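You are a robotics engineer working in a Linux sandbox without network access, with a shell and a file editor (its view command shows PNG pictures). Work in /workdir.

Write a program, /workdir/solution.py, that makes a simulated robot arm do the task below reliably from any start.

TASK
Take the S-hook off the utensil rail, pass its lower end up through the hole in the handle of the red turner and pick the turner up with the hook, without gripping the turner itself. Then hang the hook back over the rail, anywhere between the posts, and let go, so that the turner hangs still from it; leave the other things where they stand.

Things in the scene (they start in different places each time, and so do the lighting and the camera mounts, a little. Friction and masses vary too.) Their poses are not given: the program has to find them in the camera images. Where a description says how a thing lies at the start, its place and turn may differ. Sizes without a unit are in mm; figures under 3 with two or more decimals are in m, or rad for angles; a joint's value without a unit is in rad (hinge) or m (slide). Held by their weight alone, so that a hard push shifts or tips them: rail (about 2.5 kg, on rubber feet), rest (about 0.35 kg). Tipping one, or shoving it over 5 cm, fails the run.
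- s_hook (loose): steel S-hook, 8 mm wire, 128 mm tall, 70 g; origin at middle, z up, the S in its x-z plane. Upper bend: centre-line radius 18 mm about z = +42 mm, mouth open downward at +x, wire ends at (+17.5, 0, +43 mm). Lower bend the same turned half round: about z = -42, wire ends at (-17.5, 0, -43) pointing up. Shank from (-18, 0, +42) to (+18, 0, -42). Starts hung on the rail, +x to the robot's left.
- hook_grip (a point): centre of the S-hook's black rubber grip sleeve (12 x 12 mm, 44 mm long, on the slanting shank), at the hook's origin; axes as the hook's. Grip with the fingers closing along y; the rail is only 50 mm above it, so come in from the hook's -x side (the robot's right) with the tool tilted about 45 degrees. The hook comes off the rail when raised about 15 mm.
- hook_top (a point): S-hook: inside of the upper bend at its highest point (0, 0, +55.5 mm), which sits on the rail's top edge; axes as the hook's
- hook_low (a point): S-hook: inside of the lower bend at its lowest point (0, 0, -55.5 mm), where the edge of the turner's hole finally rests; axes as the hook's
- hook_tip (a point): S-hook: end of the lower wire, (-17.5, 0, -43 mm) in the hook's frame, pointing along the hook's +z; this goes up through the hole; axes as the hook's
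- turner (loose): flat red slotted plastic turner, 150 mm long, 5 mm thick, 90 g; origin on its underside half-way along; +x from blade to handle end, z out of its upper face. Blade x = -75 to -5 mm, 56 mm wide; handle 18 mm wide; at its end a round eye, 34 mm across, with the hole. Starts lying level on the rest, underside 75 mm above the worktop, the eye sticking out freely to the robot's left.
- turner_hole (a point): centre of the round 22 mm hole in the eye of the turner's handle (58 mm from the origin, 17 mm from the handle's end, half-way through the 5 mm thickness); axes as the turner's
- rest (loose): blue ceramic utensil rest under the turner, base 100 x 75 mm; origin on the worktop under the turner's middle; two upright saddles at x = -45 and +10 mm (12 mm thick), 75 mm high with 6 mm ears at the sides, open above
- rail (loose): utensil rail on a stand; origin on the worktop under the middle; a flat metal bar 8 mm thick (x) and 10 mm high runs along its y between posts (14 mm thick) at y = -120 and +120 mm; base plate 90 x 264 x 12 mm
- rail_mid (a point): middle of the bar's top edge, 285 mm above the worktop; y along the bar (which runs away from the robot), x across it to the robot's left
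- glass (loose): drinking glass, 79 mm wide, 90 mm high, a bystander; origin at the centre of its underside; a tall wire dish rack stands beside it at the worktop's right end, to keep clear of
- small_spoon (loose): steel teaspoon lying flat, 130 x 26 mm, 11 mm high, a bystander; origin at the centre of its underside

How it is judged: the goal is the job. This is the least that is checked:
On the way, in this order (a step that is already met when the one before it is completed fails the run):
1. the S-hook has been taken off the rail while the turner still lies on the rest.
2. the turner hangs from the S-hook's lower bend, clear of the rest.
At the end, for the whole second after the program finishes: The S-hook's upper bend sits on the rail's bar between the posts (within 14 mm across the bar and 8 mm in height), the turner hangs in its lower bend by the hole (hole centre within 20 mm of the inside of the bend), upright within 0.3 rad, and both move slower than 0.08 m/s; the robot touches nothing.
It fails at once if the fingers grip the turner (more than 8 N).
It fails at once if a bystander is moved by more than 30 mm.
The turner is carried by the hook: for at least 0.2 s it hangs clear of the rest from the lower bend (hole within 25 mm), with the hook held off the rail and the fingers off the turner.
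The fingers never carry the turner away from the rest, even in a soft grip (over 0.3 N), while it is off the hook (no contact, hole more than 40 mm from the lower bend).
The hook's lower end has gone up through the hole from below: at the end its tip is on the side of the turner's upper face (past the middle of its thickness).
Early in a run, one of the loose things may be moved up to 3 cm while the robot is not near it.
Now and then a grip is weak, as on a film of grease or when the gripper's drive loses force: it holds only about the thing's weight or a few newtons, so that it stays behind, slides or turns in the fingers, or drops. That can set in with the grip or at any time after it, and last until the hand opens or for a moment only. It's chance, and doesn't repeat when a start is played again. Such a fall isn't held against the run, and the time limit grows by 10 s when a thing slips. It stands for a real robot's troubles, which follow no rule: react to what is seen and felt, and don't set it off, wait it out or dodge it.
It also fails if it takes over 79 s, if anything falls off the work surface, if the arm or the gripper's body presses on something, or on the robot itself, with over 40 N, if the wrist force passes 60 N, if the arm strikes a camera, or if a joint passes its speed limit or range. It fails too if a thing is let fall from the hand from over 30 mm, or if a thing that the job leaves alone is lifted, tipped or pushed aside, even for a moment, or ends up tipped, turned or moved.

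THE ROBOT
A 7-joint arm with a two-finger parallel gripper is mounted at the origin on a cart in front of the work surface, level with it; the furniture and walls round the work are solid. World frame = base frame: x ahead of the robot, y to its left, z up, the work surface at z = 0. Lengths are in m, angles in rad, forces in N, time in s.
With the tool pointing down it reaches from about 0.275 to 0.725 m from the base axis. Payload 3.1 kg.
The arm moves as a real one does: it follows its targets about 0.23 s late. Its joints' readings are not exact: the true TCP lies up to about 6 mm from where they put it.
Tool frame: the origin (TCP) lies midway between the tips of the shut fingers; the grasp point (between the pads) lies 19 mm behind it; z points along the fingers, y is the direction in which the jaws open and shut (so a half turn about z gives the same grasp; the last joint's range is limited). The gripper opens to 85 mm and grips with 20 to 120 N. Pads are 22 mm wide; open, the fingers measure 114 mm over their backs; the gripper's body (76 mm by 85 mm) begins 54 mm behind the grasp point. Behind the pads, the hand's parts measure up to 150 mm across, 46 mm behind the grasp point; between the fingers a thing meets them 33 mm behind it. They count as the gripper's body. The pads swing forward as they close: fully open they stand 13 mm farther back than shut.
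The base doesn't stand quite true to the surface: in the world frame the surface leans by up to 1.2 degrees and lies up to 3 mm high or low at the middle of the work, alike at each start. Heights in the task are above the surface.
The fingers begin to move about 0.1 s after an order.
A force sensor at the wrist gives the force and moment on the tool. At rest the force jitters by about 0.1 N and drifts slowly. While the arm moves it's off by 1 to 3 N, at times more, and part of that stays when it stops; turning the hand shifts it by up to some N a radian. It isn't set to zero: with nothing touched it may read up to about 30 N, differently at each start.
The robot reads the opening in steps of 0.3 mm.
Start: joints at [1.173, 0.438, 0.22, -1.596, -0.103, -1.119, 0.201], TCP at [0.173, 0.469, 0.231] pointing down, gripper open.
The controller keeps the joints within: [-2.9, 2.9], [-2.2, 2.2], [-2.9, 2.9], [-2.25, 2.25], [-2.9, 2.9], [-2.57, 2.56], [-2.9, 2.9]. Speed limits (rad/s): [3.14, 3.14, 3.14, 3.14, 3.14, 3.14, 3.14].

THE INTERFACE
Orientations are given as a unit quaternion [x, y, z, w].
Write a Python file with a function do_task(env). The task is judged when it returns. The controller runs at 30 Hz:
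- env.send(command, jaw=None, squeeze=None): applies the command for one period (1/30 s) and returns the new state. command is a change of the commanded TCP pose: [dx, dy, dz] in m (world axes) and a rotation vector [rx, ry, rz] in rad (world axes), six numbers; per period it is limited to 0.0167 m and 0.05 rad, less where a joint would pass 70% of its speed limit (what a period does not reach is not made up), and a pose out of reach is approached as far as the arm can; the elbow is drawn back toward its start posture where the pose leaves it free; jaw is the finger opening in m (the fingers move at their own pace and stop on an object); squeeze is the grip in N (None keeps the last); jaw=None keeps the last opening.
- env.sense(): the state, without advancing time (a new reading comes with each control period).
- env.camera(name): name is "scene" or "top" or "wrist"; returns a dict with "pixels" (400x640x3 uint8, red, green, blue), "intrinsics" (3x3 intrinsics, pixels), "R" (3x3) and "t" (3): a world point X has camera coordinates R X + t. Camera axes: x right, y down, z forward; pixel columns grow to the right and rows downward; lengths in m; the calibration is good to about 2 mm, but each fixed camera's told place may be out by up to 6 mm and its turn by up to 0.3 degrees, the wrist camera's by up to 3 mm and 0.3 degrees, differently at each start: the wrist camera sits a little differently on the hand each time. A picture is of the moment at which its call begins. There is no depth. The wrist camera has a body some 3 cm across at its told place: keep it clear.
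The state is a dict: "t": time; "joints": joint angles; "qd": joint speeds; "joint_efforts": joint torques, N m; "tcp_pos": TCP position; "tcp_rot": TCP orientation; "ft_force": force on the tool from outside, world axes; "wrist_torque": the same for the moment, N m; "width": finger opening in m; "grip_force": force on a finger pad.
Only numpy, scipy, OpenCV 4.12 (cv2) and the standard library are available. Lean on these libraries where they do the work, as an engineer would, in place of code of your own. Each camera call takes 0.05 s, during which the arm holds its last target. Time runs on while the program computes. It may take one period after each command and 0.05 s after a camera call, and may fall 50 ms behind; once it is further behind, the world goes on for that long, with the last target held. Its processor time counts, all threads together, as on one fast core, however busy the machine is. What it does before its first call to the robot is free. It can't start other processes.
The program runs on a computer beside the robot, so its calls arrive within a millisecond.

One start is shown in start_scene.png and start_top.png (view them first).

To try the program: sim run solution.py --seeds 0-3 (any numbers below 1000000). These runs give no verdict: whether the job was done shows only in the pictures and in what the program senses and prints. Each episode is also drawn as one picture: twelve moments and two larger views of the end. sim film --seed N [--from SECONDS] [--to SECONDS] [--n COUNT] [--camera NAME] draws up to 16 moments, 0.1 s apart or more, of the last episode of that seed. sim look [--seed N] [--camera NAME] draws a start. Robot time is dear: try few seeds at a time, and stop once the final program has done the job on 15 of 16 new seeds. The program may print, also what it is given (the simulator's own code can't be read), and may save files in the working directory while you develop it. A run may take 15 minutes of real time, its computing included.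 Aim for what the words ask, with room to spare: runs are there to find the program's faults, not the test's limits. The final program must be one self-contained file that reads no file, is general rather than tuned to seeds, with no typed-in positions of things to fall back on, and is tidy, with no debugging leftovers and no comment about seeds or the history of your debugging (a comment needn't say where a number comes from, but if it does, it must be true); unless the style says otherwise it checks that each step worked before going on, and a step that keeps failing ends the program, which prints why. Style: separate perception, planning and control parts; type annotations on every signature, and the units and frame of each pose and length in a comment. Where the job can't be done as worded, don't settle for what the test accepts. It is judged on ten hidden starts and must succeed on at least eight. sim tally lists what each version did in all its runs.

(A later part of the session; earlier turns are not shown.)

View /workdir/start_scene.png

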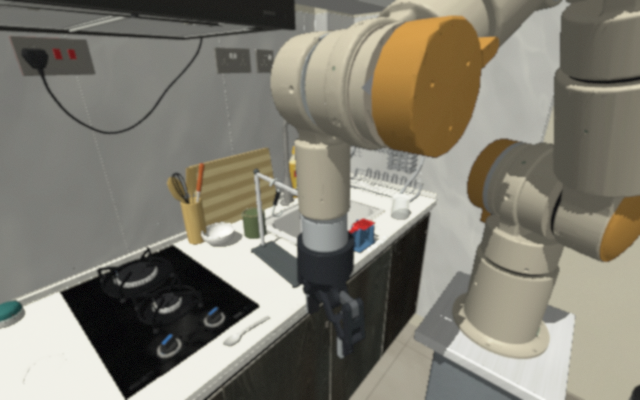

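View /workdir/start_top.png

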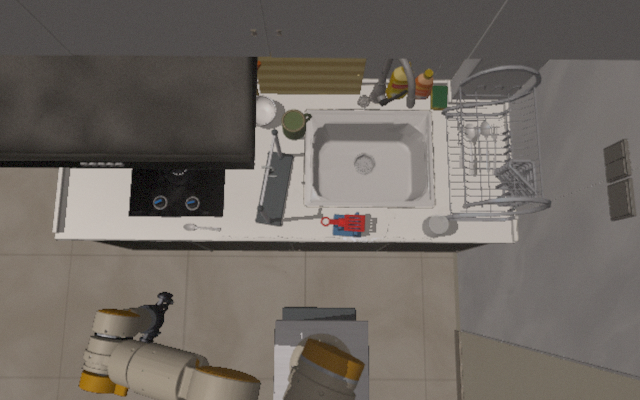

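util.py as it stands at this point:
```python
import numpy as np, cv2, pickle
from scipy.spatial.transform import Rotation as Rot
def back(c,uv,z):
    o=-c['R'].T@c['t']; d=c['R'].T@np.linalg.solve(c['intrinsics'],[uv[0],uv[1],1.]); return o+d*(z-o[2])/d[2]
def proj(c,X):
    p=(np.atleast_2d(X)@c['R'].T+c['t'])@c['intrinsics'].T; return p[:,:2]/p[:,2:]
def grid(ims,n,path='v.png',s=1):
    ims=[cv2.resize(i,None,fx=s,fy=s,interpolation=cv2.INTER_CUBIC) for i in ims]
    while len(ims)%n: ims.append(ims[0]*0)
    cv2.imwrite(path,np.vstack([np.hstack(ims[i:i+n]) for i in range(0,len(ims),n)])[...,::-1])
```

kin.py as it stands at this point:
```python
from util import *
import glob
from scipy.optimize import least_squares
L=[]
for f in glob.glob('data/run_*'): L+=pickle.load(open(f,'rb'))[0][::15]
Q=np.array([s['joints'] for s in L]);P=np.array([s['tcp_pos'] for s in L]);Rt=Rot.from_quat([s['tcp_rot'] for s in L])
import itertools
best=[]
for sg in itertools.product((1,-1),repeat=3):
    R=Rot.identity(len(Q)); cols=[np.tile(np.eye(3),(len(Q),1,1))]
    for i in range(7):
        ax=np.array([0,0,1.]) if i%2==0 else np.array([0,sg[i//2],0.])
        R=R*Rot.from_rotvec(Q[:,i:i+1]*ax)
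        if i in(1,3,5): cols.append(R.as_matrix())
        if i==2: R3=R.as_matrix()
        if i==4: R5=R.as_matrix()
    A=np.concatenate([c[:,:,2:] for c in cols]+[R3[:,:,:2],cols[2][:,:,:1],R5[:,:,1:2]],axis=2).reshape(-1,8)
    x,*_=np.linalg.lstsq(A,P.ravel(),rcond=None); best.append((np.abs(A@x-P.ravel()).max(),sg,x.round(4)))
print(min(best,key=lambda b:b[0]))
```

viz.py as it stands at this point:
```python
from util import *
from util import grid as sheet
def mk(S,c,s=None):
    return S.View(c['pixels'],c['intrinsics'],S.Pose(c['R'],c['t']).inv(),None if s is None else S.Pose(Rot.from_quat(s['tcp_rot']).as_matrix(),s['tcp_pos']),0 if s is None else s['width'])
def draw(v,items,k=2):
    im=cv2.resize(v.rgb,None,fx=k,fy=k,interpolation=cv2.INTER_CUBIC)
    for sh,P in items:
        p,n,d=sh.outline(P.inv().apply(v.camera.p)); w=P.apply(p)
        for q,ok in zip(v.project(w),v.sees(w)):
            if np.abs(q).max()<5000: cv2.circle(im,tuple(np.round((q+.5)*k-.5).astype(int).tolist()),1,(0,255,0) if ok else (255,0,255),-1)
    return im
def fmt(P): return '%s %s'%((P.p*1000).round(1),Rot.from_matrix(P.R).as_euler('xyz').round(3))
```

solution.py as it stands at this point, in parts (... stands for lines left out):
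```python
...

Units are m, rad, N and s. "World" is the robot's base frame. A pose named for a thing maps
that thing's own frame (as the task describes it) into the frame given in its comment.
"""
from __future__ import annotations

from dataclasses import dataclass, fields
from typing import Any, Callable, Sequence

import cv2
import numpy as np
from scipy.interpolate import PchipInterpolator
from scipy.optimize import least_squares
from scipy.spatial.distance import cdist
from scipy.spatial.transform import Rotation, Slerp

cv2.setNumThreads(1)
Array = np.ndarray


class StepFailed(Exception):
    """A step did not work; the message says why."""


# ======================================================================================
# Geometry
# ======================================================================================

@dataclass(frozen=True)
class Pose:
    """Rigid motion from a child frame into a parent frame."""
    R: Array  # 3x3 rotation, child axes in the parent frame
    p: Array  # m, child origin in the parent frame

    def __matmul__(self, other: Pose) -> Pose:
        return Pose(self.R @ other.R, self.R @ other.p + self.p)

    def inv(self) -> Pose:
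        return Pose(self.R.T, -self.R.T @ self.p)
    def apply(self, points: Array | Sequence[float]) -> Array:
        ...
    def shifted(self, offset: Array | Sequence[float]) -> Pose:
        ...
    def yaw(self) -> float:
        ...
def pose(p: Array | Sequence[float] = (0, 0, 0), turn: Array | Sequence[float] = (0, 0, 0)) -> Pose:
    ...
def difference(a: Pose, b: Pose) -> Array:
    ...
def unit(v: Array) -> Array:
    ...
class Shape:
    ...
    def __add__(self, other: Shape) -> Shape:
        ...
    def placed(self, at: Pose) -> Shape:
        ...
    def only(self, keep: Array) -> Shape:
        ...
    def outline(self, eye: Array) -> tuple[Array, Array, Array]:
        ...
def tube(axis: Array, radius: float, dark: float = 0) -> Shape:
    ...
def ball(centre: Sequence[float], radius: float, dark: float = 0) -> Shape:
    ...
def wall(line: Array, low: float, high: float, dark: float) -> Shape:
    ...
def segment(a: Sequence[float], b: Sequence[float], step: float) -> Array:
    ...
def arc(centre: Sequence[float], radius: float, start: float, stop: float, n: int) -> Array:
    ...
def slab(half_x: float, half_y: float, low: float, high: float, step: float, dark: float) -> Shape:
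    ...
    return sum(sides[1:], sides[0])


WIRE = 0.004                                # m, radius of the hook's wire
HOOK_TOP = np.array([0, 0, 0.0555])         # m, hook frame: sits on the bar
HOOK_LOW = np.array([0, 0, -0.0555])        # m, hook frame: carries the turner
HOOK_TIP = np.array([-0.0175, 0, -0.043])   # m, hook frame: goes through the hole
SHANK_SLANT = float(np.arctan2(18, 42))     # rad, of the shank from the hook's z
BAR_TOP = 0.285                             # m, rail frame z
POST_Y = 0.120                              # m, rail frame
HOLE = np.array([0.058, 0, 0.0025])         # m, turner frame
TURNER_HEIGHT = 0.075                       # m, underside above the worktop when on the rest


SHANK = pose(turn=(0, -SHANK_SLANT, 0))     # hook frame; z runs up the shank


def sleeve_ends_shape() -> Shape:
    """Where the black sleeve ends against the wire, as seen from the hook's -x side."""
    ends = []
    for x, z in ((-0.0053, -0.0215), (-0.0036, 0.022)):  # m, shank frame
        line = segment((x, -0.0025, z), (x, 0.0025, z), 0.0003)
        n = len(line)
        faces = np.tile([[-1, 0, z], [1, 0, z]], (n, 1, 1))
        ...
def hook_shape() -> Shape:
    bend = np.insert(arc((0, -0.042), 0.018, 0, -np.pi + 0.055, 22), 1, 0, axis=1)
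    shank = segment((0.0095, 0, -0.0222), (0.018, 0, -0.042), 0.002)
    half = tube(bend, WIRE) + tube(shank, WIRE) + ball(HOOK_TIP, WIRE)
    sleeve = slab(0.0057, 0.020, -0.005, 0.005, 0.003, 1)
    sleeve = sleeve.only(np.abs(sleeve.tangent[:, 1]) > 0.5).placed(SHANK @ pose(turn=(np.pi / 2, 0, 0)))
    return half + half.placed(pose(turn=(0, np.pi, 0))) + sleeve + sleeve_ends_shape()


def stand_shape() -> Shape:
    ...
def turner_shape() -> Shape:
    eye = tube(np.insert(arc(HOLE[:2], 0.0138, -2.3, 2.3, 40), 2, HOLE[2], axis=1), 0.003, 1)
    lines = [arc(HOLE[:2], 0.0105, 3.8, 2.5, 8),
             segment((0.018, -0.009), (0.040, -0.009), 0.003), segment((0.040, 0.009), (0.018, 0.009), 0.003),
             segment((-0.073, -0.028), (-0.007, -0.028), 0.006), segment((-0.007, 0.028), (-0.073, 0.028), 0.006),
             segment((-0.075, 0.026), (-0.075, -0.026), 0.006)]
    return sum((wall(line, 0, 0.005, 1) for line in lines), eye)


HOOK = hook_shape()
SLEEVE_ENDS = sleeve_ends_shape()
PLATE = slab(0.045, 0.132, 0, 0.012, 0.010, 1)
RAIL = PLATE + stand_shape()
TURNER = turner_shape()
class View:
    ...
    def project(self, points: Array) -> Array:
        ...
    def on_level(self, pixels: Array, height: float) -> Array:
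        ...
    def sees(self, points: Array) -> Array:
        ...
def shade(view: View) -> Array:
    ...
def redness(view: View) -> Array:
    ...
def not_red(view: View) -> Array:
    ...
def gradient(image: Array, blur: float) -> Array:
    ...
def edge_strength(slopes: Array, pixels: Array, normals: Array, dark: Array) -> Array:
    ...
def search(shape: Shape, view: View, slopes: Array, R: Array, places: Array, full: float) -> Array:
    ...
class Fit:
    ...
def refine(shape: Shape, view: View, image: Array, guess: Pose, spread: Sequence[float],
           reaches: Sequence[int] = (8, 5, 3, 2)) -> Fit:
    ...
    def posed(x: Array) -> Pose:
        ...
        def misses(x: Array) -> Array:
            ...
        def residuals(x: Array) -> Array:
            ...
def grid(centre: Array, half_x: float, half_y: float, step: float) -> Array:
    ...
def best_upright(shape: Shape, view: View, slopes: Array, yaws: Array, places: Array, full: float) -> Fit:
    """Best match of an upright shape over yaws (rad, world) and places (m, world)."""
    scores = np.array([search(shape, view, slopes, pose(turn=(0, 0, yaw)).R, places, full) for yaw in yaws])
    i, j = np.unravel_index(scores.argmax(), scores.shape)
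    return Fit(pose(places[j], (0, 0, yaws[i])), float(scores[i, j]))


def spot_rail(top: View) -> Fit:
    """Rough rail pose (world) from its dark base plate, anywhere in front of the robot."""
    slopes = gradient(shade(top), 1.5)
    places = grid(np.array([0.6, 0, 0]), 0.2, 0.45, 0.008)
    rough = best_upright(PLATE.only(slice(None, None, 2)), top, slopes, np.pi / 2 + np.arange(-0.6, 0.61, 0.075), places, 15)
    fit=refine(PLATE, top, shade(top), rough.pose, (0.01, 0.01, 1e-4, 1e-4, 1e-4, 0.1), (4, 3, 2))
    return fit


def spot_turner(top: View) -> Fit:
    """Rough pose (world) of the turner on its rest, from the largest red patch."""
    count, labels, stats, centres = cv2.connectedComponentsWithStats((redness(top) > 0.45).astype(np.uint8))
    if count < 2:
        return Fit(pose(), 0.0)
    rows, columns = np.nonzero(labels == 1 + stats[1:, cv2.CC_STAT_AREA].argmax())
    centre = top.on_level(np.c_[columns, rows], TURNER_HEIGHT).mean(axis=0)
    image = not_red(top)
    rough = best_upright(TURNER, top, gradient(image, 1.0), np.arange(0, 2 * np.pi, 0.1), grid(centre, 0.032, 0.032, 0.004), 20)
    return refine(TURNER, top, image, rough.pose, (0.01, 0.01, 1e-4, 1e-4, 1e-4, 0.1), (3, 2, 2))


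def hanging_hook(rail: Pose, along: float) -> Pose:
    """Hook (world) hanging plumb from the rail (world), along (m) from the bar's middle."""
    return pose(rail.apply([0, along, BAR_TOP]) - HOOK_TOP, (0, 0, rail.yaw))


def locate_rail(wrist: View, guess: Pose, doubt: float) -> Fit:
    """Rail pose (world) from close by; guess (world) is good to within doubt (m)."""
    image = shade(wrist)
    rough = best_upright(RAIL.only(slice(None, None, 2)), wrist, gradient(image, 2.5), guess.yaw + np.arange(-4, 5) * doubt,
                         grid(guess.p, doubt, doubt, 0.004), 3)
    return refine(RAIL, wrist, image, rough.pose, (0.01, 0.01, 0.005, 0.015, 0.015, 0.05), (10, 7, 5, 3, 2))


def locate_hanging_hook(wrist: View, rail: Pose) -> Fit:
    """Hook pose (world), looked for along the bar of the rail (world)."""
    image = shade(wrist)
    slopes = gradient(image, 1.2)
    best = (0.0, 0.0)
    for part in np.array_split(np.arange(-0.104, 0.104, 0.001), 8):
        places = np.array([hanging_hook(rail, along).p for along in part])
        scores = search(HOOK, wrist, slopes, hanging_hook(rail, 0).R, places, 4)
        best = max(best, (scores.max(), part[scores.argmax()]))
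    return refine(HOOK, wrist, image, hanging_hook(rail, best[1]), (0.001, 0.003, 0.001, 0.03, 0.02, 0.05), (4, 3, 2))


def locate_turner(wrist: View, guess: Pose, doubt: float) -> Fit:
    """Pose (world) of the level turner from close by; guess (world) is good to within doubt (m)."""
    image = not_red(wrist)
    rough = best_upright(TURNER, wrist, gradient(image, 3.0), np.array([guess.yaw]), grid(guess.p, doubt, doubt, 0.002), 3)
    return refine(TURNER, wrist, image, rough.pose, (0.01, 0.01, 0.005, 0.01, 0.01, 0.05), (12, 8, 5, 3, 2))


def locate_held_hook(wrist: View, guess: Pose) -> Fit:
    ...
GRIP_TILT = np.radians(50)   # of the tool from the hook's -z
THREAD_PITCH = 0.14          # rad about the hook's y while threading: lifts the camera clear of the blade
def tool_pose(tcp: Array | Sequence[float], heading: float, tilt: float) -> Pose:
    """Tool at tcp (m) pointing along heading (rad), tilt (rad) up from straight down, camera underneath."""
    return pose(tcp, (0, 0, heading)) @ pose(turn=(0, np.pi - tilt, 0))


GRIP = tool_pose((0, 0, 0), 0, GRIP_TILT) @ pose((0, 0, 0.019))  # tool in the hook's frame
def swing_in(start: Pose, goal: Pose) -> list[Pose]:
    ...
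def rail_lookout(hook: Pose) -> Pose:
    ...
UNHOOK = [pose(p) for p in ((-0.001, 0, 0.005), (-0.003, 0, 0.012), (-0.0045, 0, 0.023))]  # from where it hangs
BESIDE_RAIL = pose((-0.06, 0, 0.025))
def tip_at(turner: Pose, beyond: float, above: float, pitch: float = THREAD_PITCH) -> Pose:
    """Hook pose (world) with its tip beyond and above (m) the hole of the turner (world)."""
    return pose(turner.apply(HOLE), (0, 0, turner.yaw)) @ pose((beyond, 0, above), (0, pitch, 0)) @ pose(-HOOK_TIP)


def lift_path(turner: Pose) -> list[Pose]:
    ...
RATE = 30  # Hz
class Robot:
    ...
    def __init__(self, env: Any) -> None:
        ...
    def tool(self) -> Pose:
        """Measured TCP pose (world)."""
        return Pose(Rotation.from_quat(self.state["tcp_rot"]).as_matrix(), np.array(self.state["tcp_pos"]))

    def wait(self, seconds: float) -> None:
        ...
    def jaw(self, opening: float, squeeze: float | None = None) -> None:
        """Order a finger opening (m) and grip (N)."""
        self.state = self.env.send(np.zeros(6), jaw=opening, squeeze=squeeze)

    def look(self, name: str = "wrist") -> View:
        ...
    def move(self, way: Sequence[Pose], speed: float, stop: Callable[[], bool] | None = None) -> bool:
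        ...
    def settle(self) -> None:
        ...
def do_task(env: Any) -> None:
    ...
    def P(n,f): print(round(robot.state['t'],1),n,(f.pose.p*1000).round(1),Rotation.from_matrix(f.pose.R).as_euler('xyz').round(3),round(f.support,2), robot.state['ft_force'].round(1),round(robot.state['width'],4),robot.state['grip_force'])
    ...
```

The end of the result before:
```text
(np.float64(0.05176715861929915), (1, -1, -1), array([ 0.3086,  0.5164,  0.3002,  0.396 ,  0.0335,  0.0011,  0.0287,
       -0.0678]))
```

```bash
cd /workdir; cat > kin.py <<'E'
from util import *
import glob,itertools
L=pickle.load(open('data/run_2087473399.pkl','rb'))[0][::5]+pickle.load(open('data/explore.pkl','rb'))[0][::5]
Q=np.array([s['joints'] for s in L]);P=np.array([s['tcp_pos'] for s in L]);Rt=Rot.from_quat([s['tcp_rot'] for s in L])
best=[]
for sg in itertools.product((1,-1),repeat=7):
    R=Rot.identity(len(Q)); cols=[R.as_matrix()]
    for i in range(7):
        R=R*Rot.from_rotvec(Q[:,i:i+1]*sg[i]*(np.array([0,0,1.]) if i%2==0 else np.array([0,1.,0]))); cols.append(R.as_matrix())
    E=R.inv()*Rt; e=(E*E.mean().inv()).magnitude().max()
    A=np.concatenate(cols,axis=2).reshape(-1,24)
    x,*_=np.linalg.lstsq(A,P.ravel(),rcond=1e-6); best.append((e,np.abs(A@x-P.ravel()).max(),sg,x.round(4).reshape(-1,3),E.mean().as_rotvec()))
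print(min(best,key=lambda b:b[0]))
E
python3 kin.py
```

```text
(np.float64(1.4541600674102585e-15), np.float64(1.5057399771478686e-15), (1, 1, 1, -1, 1, -1, 1), array([[ 0.    , -0.    ,  0.183 ],
       [ 0.    ,  0.0597,  0.183 ],
       [ 0.    ,  0.0597,  0.2083],
       [ 0.    , -0.0497,  0.2083],
       [ 0.    , -0.0497,  0.1634],
       [-0.    , -0.037 ,  0.1634],
       [ 0.    , -0.037 ,  0.1801],
       [-0.    , -0.    ,  0.1801]]), array([ 4.98096241e-18, -1.39497359e-15,  3.14120121e+00]))
```

```bash
cd /workdir; python3 - <<'E'
from util import *
import glob
for f in glob.glob('data/run_*'):
    L=pickle.load(open(f,'rb'))[0]
    Q=np.array([s['joints'] for s in L]);P=np.array([s['tcp_pos'] for s in L]);Z=Rot.from_quat([s['tcp_rot'] for s in L]).as_matrix()[:,:,2]
    d=np.linalg.norm(P-.36*Z-[0,0,.366],axis=1)
    print([(round(d[i],3),Q[i,3].round(2)) for i in (d.argmax(),330,len(d)-1,700)])
E
```

```text
[(np.float64(0.614), np.float64(-1.15)), (np.float64(0.568), np.float64(-1.48)), (np.float64(0.586), np.float64(-1.42)), (np.float64(0.518), np.float64(-1.68))]
[(np.float64(0.75), np.float64(-0.63)), (np.float64(0.695), np.float64(-1.0)), (np.float64(0.747), np.float64(-0.66)), (np.float64(0.541), np.float64(-1.61))]
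[(np.float64(0.716), np.float64(-0.87)), (np.float64(0.68), np.float64(-1.06)), (np.float64(0.71), np.float64(-0.91)), (np.float64(0.554), np.float64(-1.57))]
[(np.float64(0.638), np.float64(-1.23)), (np.float64(0.563), np.float64(-1.49)), (np.float64(0.556), np.float64(-1.52)), (np.float64(0.547), np.float64(-1.59))]
[(np.float64(0.596), np.float64(-1.21)), (np.float64(0.568), np.float64(-1.48)), (np.float64(0.583), np.float64(-1.44)), (np.float64(0.501), np.float64(-1.72))]
```

```bash
cd /workdir; python3 - <<'E'
s=open('p1.py').read()
s=s.replace('''    bend = np.insert(arc((0, -0.042), 0.018, 0, -np.pi + 0.055, 22), 1, 0, axis=1)''','''    bend = np.insert(arc((0, -0.042), 0.018, 0, -np.pi + 0.27, 22), 1, 0, axis=1)''').replace("ball(HOOK_TIP, WIRE)","ball(bend[-1], WIRE)")
s=s.replace("from typing import Any, Callable, Sequence","from typing import Any, Sequence")
s=s.replace('''class StepFailed(Exception):
    """A step did not work; the message says why."""


''','')
s=s.replace('''    rough = best_upright(PLATE.only(slice(None, None, 2)), top, slopes, np.pi / 2 + np.arange(-0.6, 0.61, 0.075), places, 15)
    fit=refine(PLATE, top, shade(top), rough.pose, (0.01, 0.01, 1e-4, 1e-4, 1e-4, 0.1), (4, 3, 2))
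    return fit
''','''    yaws = np.pi / 2 + np.arange(-0.6, 0.61, 0.075)
    rough = best_upright(PLATE.only(slice(None, None, 2)), top, slopes, yaws, places, 15)
    return refine(PLATE, top, shade(top), rough.pose, ON_LEVEL, (4, 3, 2))
''')
s=s.replace('''    rough = best_upright(TURNER, top, gradient(image, 1.0), np.arange(0, 2 * np.pi, 0.1), grid(centre, 0.032, 0.032, 0.004), 20)
    return refine(TURNER, top, image, rough.pose, (0.01, 0.01, 1e-4, 1e-4, 1e-4, 0.1), (3, 2, 2))''','''    places = grid(centre, 0.032, 0.032, 0.004)
    rough = best_upright(TURNER, top, gradient(image, 1.0), np.arange(0, 2 * np.pi, 0.1), places, 20)
    return refine(TURNER, top, image, rough.pose, ON_LEVEL, (3, 2, 2))''')
s=s.replace("count, labels, stats, centres =","count, labels, stats, _ =")
s=s.replace('''def spot_rail(''','''# ======================================================================================
# Perception: finding the things
# ======================================================================================

ON_LEVEL = (0.01, 0.01, 1e-4, 1e-4, 1e-4, 0.1)  # spread (m, rad) of a thing at a known height


def spot_rail(''')
a=s.index("def locate_rail"); s=s[:a]
s=s.replace("SHANK_SLANT = float(np.arctan2(18, 42))     # rad, of the shank from the hook's z\n","SHANK = pose(turn=(0, -np.arctan2(18, 42), 0))  # hook frame; its z runs up the shank\n")
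s=s.replace("SHANK = pose(turn=(0, -SHANK_SLANT, 0))     # hook frame; z runs up the shank\n\n\n","")
s=s.replace("TURNER_HEIGHT =","RIM = np.array([0.072, 0, 0.0025])          # m, turner frame: the part of the eye that lies in the hook\nSADDLE = np.array([-0.048, 0, 0])           # m, turner frame: where the blade lies on the rest\nTURNER_HEIGHT =")
s=s.replace("    return sum((wall(line, 0, 0.005, 1) for line in lines), eye)\n\n","    return sum((wall(line, 0, 0.005, 1) for line in lines), eye)\n\n",1)
open('p1.py','w').write(s)
E
cat > p2.py <<'E'
def locate_rail(wrist: View, guess: Pose) -> Fit:
    """Rail pose (world) from close by; guess (world) is good to a few centimetres."""
    image = shade(wrist)
    yaws, places = guess.yaw + np.arange(-0.16, 0.17, 0.04), grid(guess.p, 0.044, 0.044, 0.004)
    rough = best_upright(RAIL.only(slice(None, None, 2)), wrist, gradient(image, 2.5), yaws, places, 3)
    start = pose(rough.pose.p, (0, 0, rough.pose.yaw))
    return refine(RAIL, wrist, image, start, (0.01, 0.01, 0.005, 0.015, 0.015, 0.05), (10, 7, 5, 3, 2))


def follow_hanging_hook(wrist: View, guess: Pose) -> Fit:
    """Pose (world) of the hook on the rail, within millimetres of guess (world)."""
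    return refine(HOOK, wrist, shade(wrist), guess, (0.0005, 0.003, 0.002, 0.03, 0.01, 0.06), (8, 5, 3, 2))


def locate_hanging_hook(wrist: View, rail: Pose) -> Fit:
    """Hook pose (world), looked for along the bar of the rail (world)."""
    slopes = gradient(shade(wrist), 1.5)
    best = (0.0, 0.0)
    for part in np.array_split(np.arange(-0.104, 0.104, 0.001), 8):
        places = np.array([hanging_hook(rail, along).p for along in part])
        scores = search(HOOK, wrist, slopes, hanging_hook(rail, 0).R, places, 4)
        best = max(best, (scores.max(), part[scores.argmax()]))
    return follow_hanging_hook(wrist, hanging_hook(rail, best[1]))


def locate_gripped_hook(wrist: View, guess: Pose) -> Fit:
    """Pose (world) of the hook that has just been gripped where it hung at guess (world)."""
    return refine(HOOK, wrist, shade(wrist), guess, (0.0005, 0.003, 0.002, 0.005, 0.005, 0.005), (12, 8, 5, 3, 2))


def sleeve_match(wrist: View, hook: Pose) -> float:
    """How well (0..1) the ends of the sleeve show where the hook's pose (world) puts them."""
    return float(search(SLEEVE_ENDS, wrist, gradient(shade(wrist), 1.5), hook.R, hook.p[None], 5)[0])


def locate_slipped_hook(wrist: View, last: Pose) -> Fit:
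    """Pose (world) of a hook that has slid and turned between the pads, away from last (world)."""
    image = shade(wrist)
    slopes = gradient(image, 1.5)
    x, z = (a.ravel() for a in np.meshgrid(np.arange(-0.012, 0.0201, 0.002), np.arange(-0.045, 0.02, 0.001)))
    places = last.apply(np.c_[x, 0 * x, z])
    best, best_score = last, -1.0
    for turn in np.arange(-0.48, 0.49, 0.06):
        R = (last @ pose(turn=(0, turn, 0))).R
        scores = search(HOOK, wrist, slopes, R, places, 5) + 0.3 * search(SLEEVE_ENDS, wrist, slopes, R, places, 5)
        scores -= 0.1 * abs(turn) + np.hypot(x, z)  # of equal matches, the least slip is the likeliest
        if scores.max() > best_score:
            best, best_score = Pose(R, places[scores.argmax()]), scores.max()
    return refine(HOOK, wrist, image, best, (0.002, 0.0002, 0.002, 0.002, 0.03, 0.002), (4, 3, 2))


def locate_turner(wrist: View, guess: Pose, doubt: float) -> Fit:
    """Pose (world) of the level turner from close by; guess (world) is good to within doubt (m)."""
    image = not_red(wrist)
    yaws, places = guess.yaw + doubt * np.arange(-4, 5, 2), grid(guess.p, doubt, doubt, 0.002)
    rough = best_upright(TURNER, wrist, gradient(image, 3.0), yaws, places, 3)
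    return refine(TURNER, wrist, image, rough.pose, (0.01, 0.01, 0.005, 0.01, 0.01, 0.05), (12, 8, 5, 3, 2))


def locate_hooked_turner(wrist: View, hook: Pose, slope: float) -> Fit:
    """Pose (world) of the turner if it lies in the lower bend of the hook (world), raised by about slope (rad)."""
    seat = hook.apply(HOOK_LOW) + [0, 0, 0.003]
    about_rim = TURNER.placed(pose(-RIM))
    image = not_red(wrist)
    fits = [refine(about_rim, wrist, image, pose(seat, (0, 0, hook.yaw)) @ pose(turn=(0, -slope, 0)) @ pose(turn=(twist, 0, 0)),
                   (0.003, 0.003, 0.003, 0.3, 0.15, 0.15), (16, 10, 6, 3, 2)) for twist in np.sin(slope) * np.array([0, -0.5, 0.5])]
    fit = max(fits, key=lambda f: f.support)
    seated = np.linalg.norm(fit.pose.p - seat) < 0.010
    return Fit(fit.pose @ pose(-RIM), fit.support if seated else 0.0)


def red_centre(wrist: View) -> Array:
    """Centre of the turner in the picture, in pixels."""
    moments = cv2.moments((redness(wrist) > 0.45).astype(np.uint8))
    return np.array([moments["m10"], moments["m01"]]) / max(moments["m00"], 1)


# ======================================================================================
# Planning
# ======================================================================================

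GRIP_TILT = np.radians(50)          # of the tool from the hook's -z
THREAD_PITCH = 0.14                 # rad about the hook's y while threading; keeps the camera off the blade
SHOULDER = np.array([0, 0, 0.366])  # m, world
HAND_LENGTH = 0.36                  # m, from the wrist joint to the TCP
ARM_LENGTH = 0.74                   # m, from shoulder to wrist joint with the elbow still well bent
TRIAL_LIFT = 0.035                  # m, of the tip above the hole when the catch is checked
TRIAL_SLOPE = 0.2                   # rad, of the turner at that moment


def tool_pose(tcp: Array | Sequence[float], heading: float, tilt: float) -> Pose:
    """Tool at tcp (m) pointing along heading (rad), tilt (rad) up from straight down, camera underneath."""
    return pose(tcp, (0, 0, heading)) @ pose(turn=(0, np.pi - tilt, 0))


GRIP = tool_pose((0, 0, 0), 0, GRIP_TILT) @ pose((0, 0, 0.019))  # tool in the hook's frame

# Places of the hook, or of the empty hand's grasp point, in the frame of the hanging hook (m).
LOOKOUT = pose((-0.17, 0, 0.075))
BEFORE_GRIP = pose((-0.06, 0, 0.015))
BESIDE_BAR = pose((-0.055, 0, 0.022))
OVER_BAR = pose((-0.0045, 0, 0.020))
ROUND_BAR = pose((-0.003, 0, 0.011))
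ABOVE_SEAT = pose((-0.001, 0, 0.005))
BELOW_SEAT = pose((0, 0, -0.006))


def within_reach(seat: Pose, offset: Pose, most: float) -> Pose:
    """seat (world), turned about the vertical by at most `most` (rad) so that the hand reaches offset from it."""
    for turn in np.linspace(0, -most, 11):
        turned = seat @ pose(turn=(0, 0, turn))
        if np.linalg.norm((turned @ offset @ GRIP).apply([0, 0, -HAND_LENGTH]) - SHOULDER) < ARM_LENGTH:
            break
    return turned


def seat_for(hook: Pose, rail: Pose) -> Pose:
    """Upright frame (world) in which the hook (world) is taken from the rail (world) or put on it."""
    return within_reach(pose(hook.p, (0, 0, rail.yaw)), BESIDE_BAR, 0.2)


def lookout(seat: Pose) -> Pose:
    """Place (world) for the hook or the empty grasp point that shows the whole rail round seat (world)."""
    return within_reach(seat, LOOKOUT, 0.4) @ LOOKOUT


def swing_in(start: Pose, goal: Pose) -> list[Pose]:
    """Tool poses (world) from start round the base, short of the worktop, to goal."""
    azimuth = np.arctan2(start.p[1], start.p[0])
    first, last = (start.yaw + np.pi) % (2 * np.pi), (goal.yaw + np.pi) % (2 * np.pi)
    return [tool_pose((0.38 * np.cos(azimuth * left), 0.38 * np.sin(azimuth * left), 0.32),
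                      last + (first - last) * turn, tilt)
            for left, turn, tilt in ((0.55, 0.62, 0.05), (0.1, 0.22, 0.4))] + [goal]


def tip_at(turner: Pose, beyond: float, above: float, pitch: float = THREAD_PITCH) -> Pose:
    """Hook pose (world) with its tip beyond and above (m) the hole of the turner (world)."""
    hole = pose(turner.apply(HOLE), (0, 0, turner.yaw))
    return hole @ pose((beyond, 0, above), (0, pitch, 0)) @ pose(-HOOK_TIP)


def lift_path(turner: Pose) -> list[Pose]:
    """Hook poses (world) that stand the turner (world) up over its saddle and draw it off upward."""
    saddle = pose(turner.apply(SADDLE), (0, 0, turner.yaw))
    stages = ((0.4, 0.114, 1), (0.7, 0.115, 1), (1.0, 0.118, 0.8), (1.3, 0.125, 0.5), (1.5, 0.14, 0.2), (1.55, 0.175, 0))
    return [saddle @ pose((reach * np.cos(slope), 0, reach * np.sin(slope)), (0, share * THREAD_PITCH, 0)) @ pose(-HOOK_LOW)
            for slope, reach, share in stages]


# ======================================================================================
# Control: the robot
# ======================================================================================

RATE = 30  # Hz


class Robot:
    """Smooth, force-guarded TCP moves, the gripper and the cameras."""

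    def __init__(self, env: Any) -> None:
        self.env = env
        self.state = env.sense()
        self.target = self.tool  # world: where the TCP has been told to go

    @property
    def tool(self) -> Pose:
        """Measured TCP pose (world)."""
        return Pose(Rotation.from_quat(self.state["tcp_rot"]).as_matrix(), np.array(self.state["tcp_pos"]))

    def wait(self, seconds: float) -> Array:
        """Hold the target; returns the wrist force (N, world) at the end."""
        forces = []
        for _ in range(max(1, round(seconds * RATE))):
            self.state = self.env.send(np.zeros(6))
            forces.append(self.state["ft_force"])
        return np.mean(forces[-4:], axis=0)

    def jaw(self, opening: float, squeeze: float | None = None) -> None:
        """Order a finger opening (m) and grip (N)."""
        self.state = self.env.send(np.zeros(6), jaw=opening, squeeze=squeeze)

    def look(self, name: str = "wrist") -> View:
        self.state = self.env.sense()
        shot = self.env.camera(name)
        return View(shot["pixels"], shot["intrinsics"], Pose(shot["R"], shot["t"]).inv(),
                    self.tool if name == "wrist" else None, self.state["width"])

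    def move(self, way: Sequence[Pose], speed: float, limit: float = 12.0) -> bool:
        """Move the TCP through way (world) at up to speed (m/s).

        Stops and returns False if the wrist force changes by more than limit (N).
        """
        way = [self.target, *way]
        legs = [difference(a, b) for a, b in zip(way, way[1:])]
        knots = np.cumsum([0] + [max(np.linalg.norm(d[:3]), 0.25 * np.linalg.norm(d[3:]), 1e-5) for d in legs])
        duration = max(1.5 * knots[-1] / speed, np.sqrt(2 * knots[-1] / speed), 0.2)
        u = np.linspace(0, 1, int(np.ceil(duration * RATE)) + 1)[1:]
        s = np.minimum(knots[-1] * u * u * (3 - 2 * u), knots[-1])
        places = PchipInterpolator(knots, [w.p for w in way])(s)
        turns = Slerp(knots, Rotation.from_matrix([w.R for w in way]))(s).as_matrix()
        limit += 8 * sum(np.linalg.norm(d[3:]) for d in legs)  # turning the hand shifts the reading
        start = self.wait(0.1 if limit < 5 else 0)
        felt = start
        for R, p in zip(turns, places):
            self.state = self.env.send(difference(self.target, Pose(R, p)))
            self.target = Pose(R, p)
            felt = (felt + self.state["ft_force"]) / 2
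            if np.linalg.norm(felt - start) > limit:
                here = self.tool
                self.nudge(difference(self.target, here))
                self.target = here
                return False
        return True

    def nudge(self, change: Array) -> None:
        """Send a small change (m and rad, world) in steps that the controller passes in full."""
        steps = 1 + int(max(np.linalg.norm(change[:3]) / 0.005, np.linalg.norm(change[3:]) / 0.015))
        for _ in range(steps):
            self.state = self.env.send(change / steps)

    def settle(self, tolerance: float = 0.002) -> None:
        """Let the arm catch up; if it stays more than tolerance (m) off its target, make that up."""
        self.wait(0.4)
        if np.linalg.norm(self.target.p - self.tool.p) > tolerance:
            self.wait(0.3)
            error = difference(self.tool, self.target)
            if tolerance < np.linalg.norm(error[:3]) < 0.02:
                self.nudge(error)
                self.wait(0.35)


# ======================================================================================
# Control: the job
# ======================================================================================

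TRIES = 3
GOOD_FIT = 0.4   # least support of a fit that is believed
OPEN = 0.05      # m, finger opening round the hook
SQUEEZE = 70.0   # N


class StepFailed(Exception):
    """A step cannot be done; the message says why."""


class Job:
    """The steps of the task, each checked before the next begins."""

    def __init__(self, robot: Robot) -> None:
        self.robot = robot
        top = robot.look("top")
        self.rail = self.believe(spot_rail(top), "the rail")          # world
        self.turner = self.believe(spot_turner(top), "the turner")    # world, on its rest
        self.seat = seat_for(hanging_hook(self.rail, 0), self.rail)   # world: the hook on the rail
        self.held = GRIP.inv()   # hook in the tool frame
        self.match = 1.0         # sleeve_match when held was measured

    def note(self, text: str) -> None:
        print(f"{self.robot.state['t']:5.1f} s  {text}")

    @staticmethod
    def believe(fit: Fit, what: str) -> Pose:
        if fit.support < GOOD_FIT:
            raise StepFailed(f"cannot find {what}")
        return fit.pose

    def carry(self, way: Sequence[Pose], speed: float, limit: float = 12.0) -> bool:
        """Move the held hook through way (world) at up to speed (m/s); False if it met over limit (N)."""
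        return self.robot.move([hook @ self.held.inv() for hook in way], speed, limit)

    def travel(self, way: Sequence[Pose], speed: float) -> None:
        """As carry, where nothing may be in the way; with an empty hand, way is for the grasp point."""
        if not self.carry(way, speed):
            raise StepFailed("the hand ran into something")

    def has_hook(self) -> bool:
        return self.robot.state["width"] > 0.004

    def grip_holds(self, view: View) -> bool:
        """Whether the hook is still firmly where it was in the hand; if it has moved, measures it anew."""
        if not self.has_hook():
            self.note("the hook has left the fingers")
            return False
        firm = self.robot.state["grip_force"] > 0.3 * SQUEEZE
        if not firm:
            self.note("the grip has lost its force")
        before = view.tool @ self.held
        if sleeve_match(view, before) > 0.7 * self.match:
            return firm
        after = locate_slipped_hook(view, before).pose
        self.held, self.match = view.tool.inv() @ after, sleeve_match(view, after)
        slip = np.linalg.norm(after.apply([HOOK_TOP, HOOK_TIP]) - before.apply([HOOK_TOP, HOOK_TIP]), axis=1).max()
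        self.note(f"the hook has moved {1000 * slip:.0f} mm in the fingers")
        return firm and slip < 0.002

    def run(self) -> None:
        if not self.robot.move(swing_in(self.robot.target, lookout(self.seat) @ GRIP), 0.35):
            raise StepFailed("the hand ran into something")
        self.robot.settle(0.001)
        for _ in range(TRIES + 1):
            if not self.take_hook():
                continue
            if self.catch_turner():
                break
            self.hang_hook()
        else:
            raise StepFailed("the hook could not be gripped, or would not stay put in the fingers")
        self.lift_turner()
        self.hang_hook()
        self.confirm()

    def find_hook(self) -> Pose:
        """From the lookout: measure the rail and return the pose (world) of the hook on it."""
        for _ in range(TRIES):
            view = self.robot.look()
            rail = locate_rail(view, self.rail)
            if rail.support >= GOOD_FIT:
                self.rail = rail.pose
                hook = locate_hanging_hook(view, self.rail)
                if hook.support >= GOOD_FIT:
                    self.seat = seat_for(hook.pose, self.rail)
                    return hook.pose
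            else:
                self.rail = self.believe(spot_rail(self.robot.look("top")), "the rail")
            self.travel([lookout(seat_for(hanging_hook(self.rail, 0), self.rail)) @ pose((-0.02, 0, 0), (0, 0.1, 0))], 0.15)
            self.robot.wait(0.5)
        raise StepFailed("the hook is not to be seen on the rail")

    def take_hook(self) -> bool:
        """From the lookout: grip the hook and take it off the rail. If that fails, ends at the lookout."""
        hook = self.find_hook()
        self.robot.jaw(OPEN)
        self.travel([self.seat @ BEFORE_GRIP], 0.25)
        self.robot.wait(0.35)
        near = follow_hanging_hook(self.robot.look(), hook)
        if near.support < GOOD_FIT:
            return self.give_up_grip("the hook is not where it was seen")
        self.seat = seat_for(near.pose, self.rail)
        if not self.carry([self.seat], 0.12, 8):
            return self.give_up_grip("the hand met something on its way to the hook")
        self.robot.settle()
        self.robot.jaw(0.0, SQUEEZE)
        self.robot.wait(0.8)
        view = self.robot.look()
        fit = locate_gripped_hook(view, self.seat)
        if not 0.009 < view.opening < 0.014 or fit.support < GOOD_FIT:
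            return self.give_up_grip("the fingers are not on the sleeve")
        self.held, self.match = view.tool.inv() @ fit.pose, sleeve_match(view, fit.pose)
        self.seat = Pose(self.seat.R, fit.pose.p)
        if not self.grip_holds(view):
            return self.give_up_grip("the grip is weak")
        free = self.carry([self.seat @ step for step in (ABOVE_SEAT, ROUND_BAR, OVER_BAR)], 0.05, 10)
        self.robot.wait(0.3)
        if not (self.grip_holds(self.robot.look()) and free):
            if self.has_hook():
                self.set_down()
            return self.give_up_grip("the hook did not come up with the hand")
        self.travel([self.seat @ BESIDE_BAR], 0.15)
        self.note("hook taken off the rail")
        return True

    def give_up_grip(self, reason: str) -> bool:
        self.note(reason)
        self.let_go()
        return False

    def let_go(self) -> None:
        """Open the fingers at the rail and back off to the lookout."""
        self.robot.jaw(OPEN)
        self.robot.wait(0.6)
        back = self.robot.target.shifted(self.seat.R @ BEFORE_GRIP.p) @ GRIP.inv()
        self.held = GRIP.inv()
        self.travel([back, lookout(self.seat)], 0.2)
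        self.robot.wait(0.35)

    def catch_turner(self) -> bool:
        """Pass the tip up through the hole and raise the eye a little.

        Returns False, with the hook clear of the turner, if the grip must be renewed first.
        """
        for _ in range(TRIES):
            self.travel([tip_at(self.turner, -0.005, 0.06, 0.26)], 0.3)
            self.robot.wait(0.35)
            view = self.robot.look()
            if not self.grip_holds(view):
                return False
            fit = locate_turner(view, self.turner, 0.044)
            if fit.support < GOOD_FIT:
                self.note("the turner is not where it was seen")
                self.travel([lookout(self.seat), self.seat @ BESIDE_BAR], 0.25)
                self.robot.wait(0.3)
                self.turner = self.believe(spot_turner(self.robot.look("top")), "the turner")
                continue
            self.turner = fit.pose
            self.travel([tip_at(self.turner, 0.028, 0.025), tip_at(self.turner, 0.028, -0.011)], 0.13)
            self.robot.settle()
            view = self.robot.look()
            holds, fit = self.grip_holds(view), locate_turner(view, self.turner, 0.006)
            if holds and fit.support >= GOOD_FIT:
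                self.turner = fit.pose
                caught = self.thread()
                holds = self.grip_holds(self.robot.look())
                if caught and holds:
                    self.note("hook passed through the hole")
                    return True
                self.note("backing out of the hole")
                self.travel([tip_at(self.turner, 0, 0.01), tip_at(self.turner, 0, -0.013)], 0.07)
                self.travel([tip_at(self.turner, 0.032, -0.013)], 0.07)
            self.travel([tip_at(self.turner, 0.032, 0.04)], 0.12)
            if not holds:
                return False
        raise StepFailed("the hook's tip keeps missing the hole")

    def thread(self) -> bool:
        """From beside the eye: go under the hole and up through it. True if the eye then lies in the bend."""
        if not self.carry([tip_at(self.turner, 0, -0.011)], 0.08, 5):
            return False
        self.robot.settle()
        if not self.carry([tip_at(self.turner, 0, 0.01), tip_at(self.turner, -0.003, TRIAL_LIFT)], 0.06, 5):
            return False
        self.robot.wait(0.3)
        return self.turner_hooked(self.robot.look(), TRIAL_SLOPE)

    def turner_hooked(self, view: View, slope: float) -> bool:
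        return locate_hooked_turner(view, view.tool @ self.held, slope).support >= GOOD_FIT

    def lift_turner(self) -> None:
        self.travel(lift_path(self.turner), 0.12)
        self.robot.wait(0.3)
        view = self.robot.look()
        self.grip_holds(view)
        if not self.has_hook() or not self.turner_hooked(view, np.pi / 2):
            raise StepFailed("the turner did not come off its rest on the hook")
        self.note("turner hangs from the hook")

    def hang_hook(self) -> None:
        """Put the hook back on the rail, let go and back off to the lookout."""
        for _ in range(TRIES):
            if not self.has_hook():
                raise StepFailed("the hook has been dropped")
            self.travel([lookout(self.seat)], 0.2)
            self.robot.wait(0.35)
            view = self.robot.look()
            self.grip_holds(view)
            rail = locate_rail(view, self.rail)
            if rail.support < GOOD_FIT:
                continue
            along = self.rail.inv().apply(self.seat.p)[1]
            shift = hanging_hook(rail.pose, along).p - hanging_hook(self.rail, along).p
            if np.linalg.norm(shift) > 0.004:
                self.note("the rail has moved")
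                self.rail, self.seat = rail.pose, seat_for(self.seat.shifted(shift), rail.pose)
            self.travel([self.seat @ BESIDE_BAR], 0.16)
            self.robot.wait(0.2)
            self.grip_holds(self.robot.look())
            if self.has_hook() and self.carry([self.seat @ OVER_BAR], 0.08, 6):
                self.robot.settle()
                if self.set_down():
                    self.let_go()
                    self.note("hook put on the rail")
                    return
            self.note("the hook did not find its seat on the bar")
            self.carry([self.seat @ OVER_BAR, self.seat @ BESIDE_BAR], 0.05)
        raise StepFailed("the hook cannot be put back over the rail")

    def set_down(self) -> bool:
        """Lower the hook, whose upper bend is over the bar, until the bar is felt to bear it."""
        height = (self.robot.target @ self.held).p[2] - self.seat.p[2]
        way = [self.seat @ step for step in (ROUND_BAR, ABOVE_SEAT) if step.p[2] < height]
        if not way or self.carry(way, 0.04, 6):
            self.robot.wait(0.2)
            if self.carry([self.seat @ BELOW_SEAT], 0.015, 2.5):
                self.robot.wait(0.3)
                return not self.grip_holds(self.robot.look())  # in a weak grip the bar pushes the hook up
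        return (self.robot.tool @ self.held).p[2] - self.seat.p[2] < 0.009

    def confirm(self) -> None:
        """From the lookout: wait until the turner hangs still, and check that it hangs as it should."""
        centres = []  # pixels; 6 pictures span one swing
        while len(centres) < 6 or np.ptp(centres[-6:], axis=0).max() > 2:
            if len(centres) > 60:
                raise StepFailed("the turner keeps swinging")
            centres.append(red_centre(self.robot.look()))
            self.robot.wait(0.07)
        hook = self.find_hook()
        turner = self.believe(locate_hooked_turner(self.robot.look(), hook, np.pi / 2), "the turner on the hook")
        if turner.R[2, 0] < np.cos(0.25):
            raise StepFailed("the turner hangs askew")
        self.note("done: the turner hangs still from the hook on the rail")


def do_task(env: Any) -> None:
    try:
        Job(Robot(env)).run()
    except StepFailed as reason:
        print(f"Stopped: {reason}")
E
cat > rec.py <<'E'

_inner = do_task
def _wrap(n):
    f=globals()[n]
    def g(*a,**k):
        r=f(*a,**k)
        if isinstance(r,Fit): _lines.append('%s %s %s %.2f'%(n,(r.pose.p*1000).round(1),Rotation.from_matrix(r.pose.R).as_rotvec().round(2),r.support)); _sup.append('%s:%.2f'%(''.join(w[:2] for w in n.split('_')),r.support))
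        else: _sup.append('%.2f'%r)
        return r
    globals()[n]=g
_lines=[];_sup=[]
for _n in 'spot_rail spot_turner locate_rail follow_hanging_hook locate_gripped_hook locate_slipped_hook locate_turner locate_hooked_turner sleeve_match'.split(): _wrap(_n)
class _Rec:
    def __init__(s, env): s.e=env; s.log=[]; s.shots=[]
    def send(s,c,jaw=None,squeeze=None):
        r=s.e.send(c,jaw=jaw,squeeze=squeeze); s.log.append(dict(r,cmd=np.array(c))); return r
    def sense(s): return s.e.sense()
    def camera(s,n):
        st=s.e.sense(); c=s.e.camera(n); s.shots.append((n,st,c)); return c
def do_task(env):
    import pickle, zlib
    r=_Rec(env)
    try: _inner(r)
    finally:
        k=zlib.crc32(r.shots[0][2]['t'].tobytes()); print('KEY',k,' '.join(_sup))
        pickle.dump((r.log,r.shots,_lines),open('data/r2_%d.pkl'%k,'wb'))
E
cat p1.py p2.py > solution.py; cat solution.py rec.py > dbg.py
cat > t5.py <<'E'
from viz import *
import solution as S, glob,time
for f in sorted(glob.glob('data/run_*')):
    log,sh=pickle.load(open(f,'rb')); print(f)
    V=[mk(S,c,s if n=='wrist' else None) for n,s,c in sh]
    r=S.locate_rail(V[1],S.spot_rail(V[0]).pose).pose; h=S.locate_hanging_hook(V[1],r); print('far ',fmt(h.pose),round(h.support,2))
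    h=S.follow_hanging_hook(V[2],h.pose); print('near',fmt(h.pose),round(h.support,2))
    g=S.locate_gripped_hook(V[4],S.seat_for(h.pose,r)); held=V[4].tool.inv()@g.pose;print('grip',fmt(g.pose),round(g.support,2))
    for i in (5,6,7,11,13):
        v=V[i]; t=time.process_time(); g=S.locate_slipped_hook(v,v.tool@held@S.pose((-.004,0,.012),(0,.1,0)))
        print('   ',i,fmt(held.inv()@v.tool.inv()@g.pose),round(g.support,2),round(time.process_time()-t,2))
    print([round(S.locate_hooked_turner(V[i],V[i].tool@held,a).support,2) for i,a in ((6,.2),(7,.2),(8,.2),(9,.2),(10,.2),(11,1.57),(12,1.57))])
    h=S.locate_hanging_hook(V[16],r); t=S.locate_hooked_turner(V[16],h.pose,1.57); print(h.support,t.support,t.pose.R[2,0],S.red_centre(V[15]),S.red_centre(V[16]))
E
python3 t5.py
```

```text
data/run_1116530410.pkl
far  [662.  237.2 233.3] [-0.024 -0.011  1.625] 0.78
near [660.9 237.2 234.9] [-0.021 -0.018  1.619] 0.76
grip [660.3 237.  235.3] [-2.000e-03  1.000e-03  1.608e+00] 0.69
    5 [ 4.8 -0.1 -0.6] [0.    0.079 0.   ] 0.63 0.75
    6 [ 5.5 -0.1 -0.5] [0.   0.07 0.  ] 0.72 0.78
    7 [ 4.6 -0.  -0.3] [-0.001  0.052  0.   ] 0.62 0.73
    11 [ 9.1 -0.1 -1. ] [-0.     0.137  0.   ] 0.48 0.77
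    13 [ 3.8 -0.1 -0.5] [0.    0.067 0.   ] 0.62 0.78
[0.01, 0.27, 0.06, 0.61, 0.66, 0.54, 0.78]
0.6195652173913043 0.706766917293233 0.9992067949015733 [303.77643959 134.41287166] [297.0928183  134.58634915]
data/run_1896147771.pkl
far  [610.  171.6 232.1] [-0.011 -0.009  1.283] 0.78
near [609.8 171.6 233.7] [-0.014 -0.01   1.291] 0.81
grip [609.4 171.7 234.4] [ 0.002 -0.002  1.359] 0.71
    5 [ 5.  -0.2 -0.6] [0.    0.066 0.   ] 0.69 0.84
    6 [ 5.3 -0.1 -0.6] [ 0.001  0.068 -0.   ] 0.7 0.79
    7 [ 7.2 -0.1 -0.8] [-0.     0.095 -0.   ] 0.61 0.8
    11 [ 2.2 -0.  -0.2] [-0.     0.021 -0.   ] 0.78 0.8
    13 [ 5.2 -0.2 -0.6] [-0.     0.069 -0.   ] 0.63 0.84
[0.02, 0.24, 0.09, 0.68, 0.65, 0.64, 0.73]
0.8152173913043478 0.7744360902255639 0.9994068587391637 [303.83177388 137.68615984] [301.85487078 138.5027833 ]
data/run_2087473399.pkl
far  [642.8 244.6 234.7] [-0.022 -0.013  1.808] 0.86
near [642.1 244.8 235.4] [-0.022 -0.028  1.806] 0.79
grip [643.1 246.1 235.7] [-0.007 -0.007  1.755] 0.64
    5 [ 2.9 -0.1 -0.5] [-0.     0.02   0.001] 0.69 0.9
    6 [ 6.1 -0.2 -0.6] [0.    0.058 0.   ] 0.62 0.72
    7 [ 8.  -0.2 -0.9] [-0.001  0.081  0.   ] 0.57 0.67
    11 [ 2.8 -0.1 -0.2] [-0.001  0.011  0.   ] 0.64 0.83
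    13 [ 2.9 -0.1 -0.4] [-0.     0.024  0.001] 0.72 0.63
[0.01, 0.27, 0.06, 0.74, 0.73, 0.63, 0.83]
0.7158469945355191 0.8947368421052632 0.9996414501220646 [306.719066   133.53061224] [302.03929024 134.32192649]
data/run_54799587.pkl
far  [613.8 178.1 229.2] [-0.018 -0.01   1.349] 0.83
near [613.3 178.3 230.8] [-0.019 -0.01   1.352] 0.8
grip [612.6 178.1 231.2] [-3.000e-03  1.000e-03  1.354e+00] 0.69
    5 [ 1.1 -0.1 -0.1] [0.    0.02  0.001] 0.67 0.93
    6 [ 9.4 -0.  -1.1] [-0.     0.155 -0.   ] 0.5 0.91
    7 [ 5.6 -0.1 -0.6] [-0.001  0.079  0.   ] 0.58 0.95
    11 [ 4.2  0.  -0.4] [0.001 0.063 0.001] 0.54 0.89
    13 [ 1.2  0.  -0.1] [0.    0.016 0.001] 0.69 0.97
[0.02, 0.0, 0.06, 0.67, 0.67, 0.68, 0.82]
0.7303370786516854 0.8045112781954887 0.9997245490123047 [303.75739531 136.85209374] [300.82713391 136.73061864]
data/run_873771361.pkl
far  [623.3 232.3 233.4] [-0.015 -0.01   1.2  ] 0.83
near [622.5 232.3 235. ] [-0.018 -0.006  1.198] 0.79
grip [620.4 232.5 236.6] [1.000e-03 2.000e-03 1.314e+00] 0.7
    5 [ 4.4 -0.1 -0.4] [0.    0.076 0.   ] 0.62 0.83
    6 [ 4.9 -0.  -0.4] [ 0.     0.084 -0.   ] 0.7 0.92
    7 [ 5.6 -0.  -0.5] [ 0.     0.092 -0.   ] 0.64 0.79
    11 [ 4.6  0.  -0.4] [ 0.    0.08 -0.  ] 0.64 0.88
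    13 [ 4.9 -0.  -0.5] [ 0.     0.082 -0.   ] 0.63 0.76
[0.03, 0.27, 0.06, 0.7, 0.68, 0.63, 0.76]
0.7554347826086957 0.8796992481203008 0.999956044286752 [304.04501194 136.39959581] [301.87350616 135.67107924]
```

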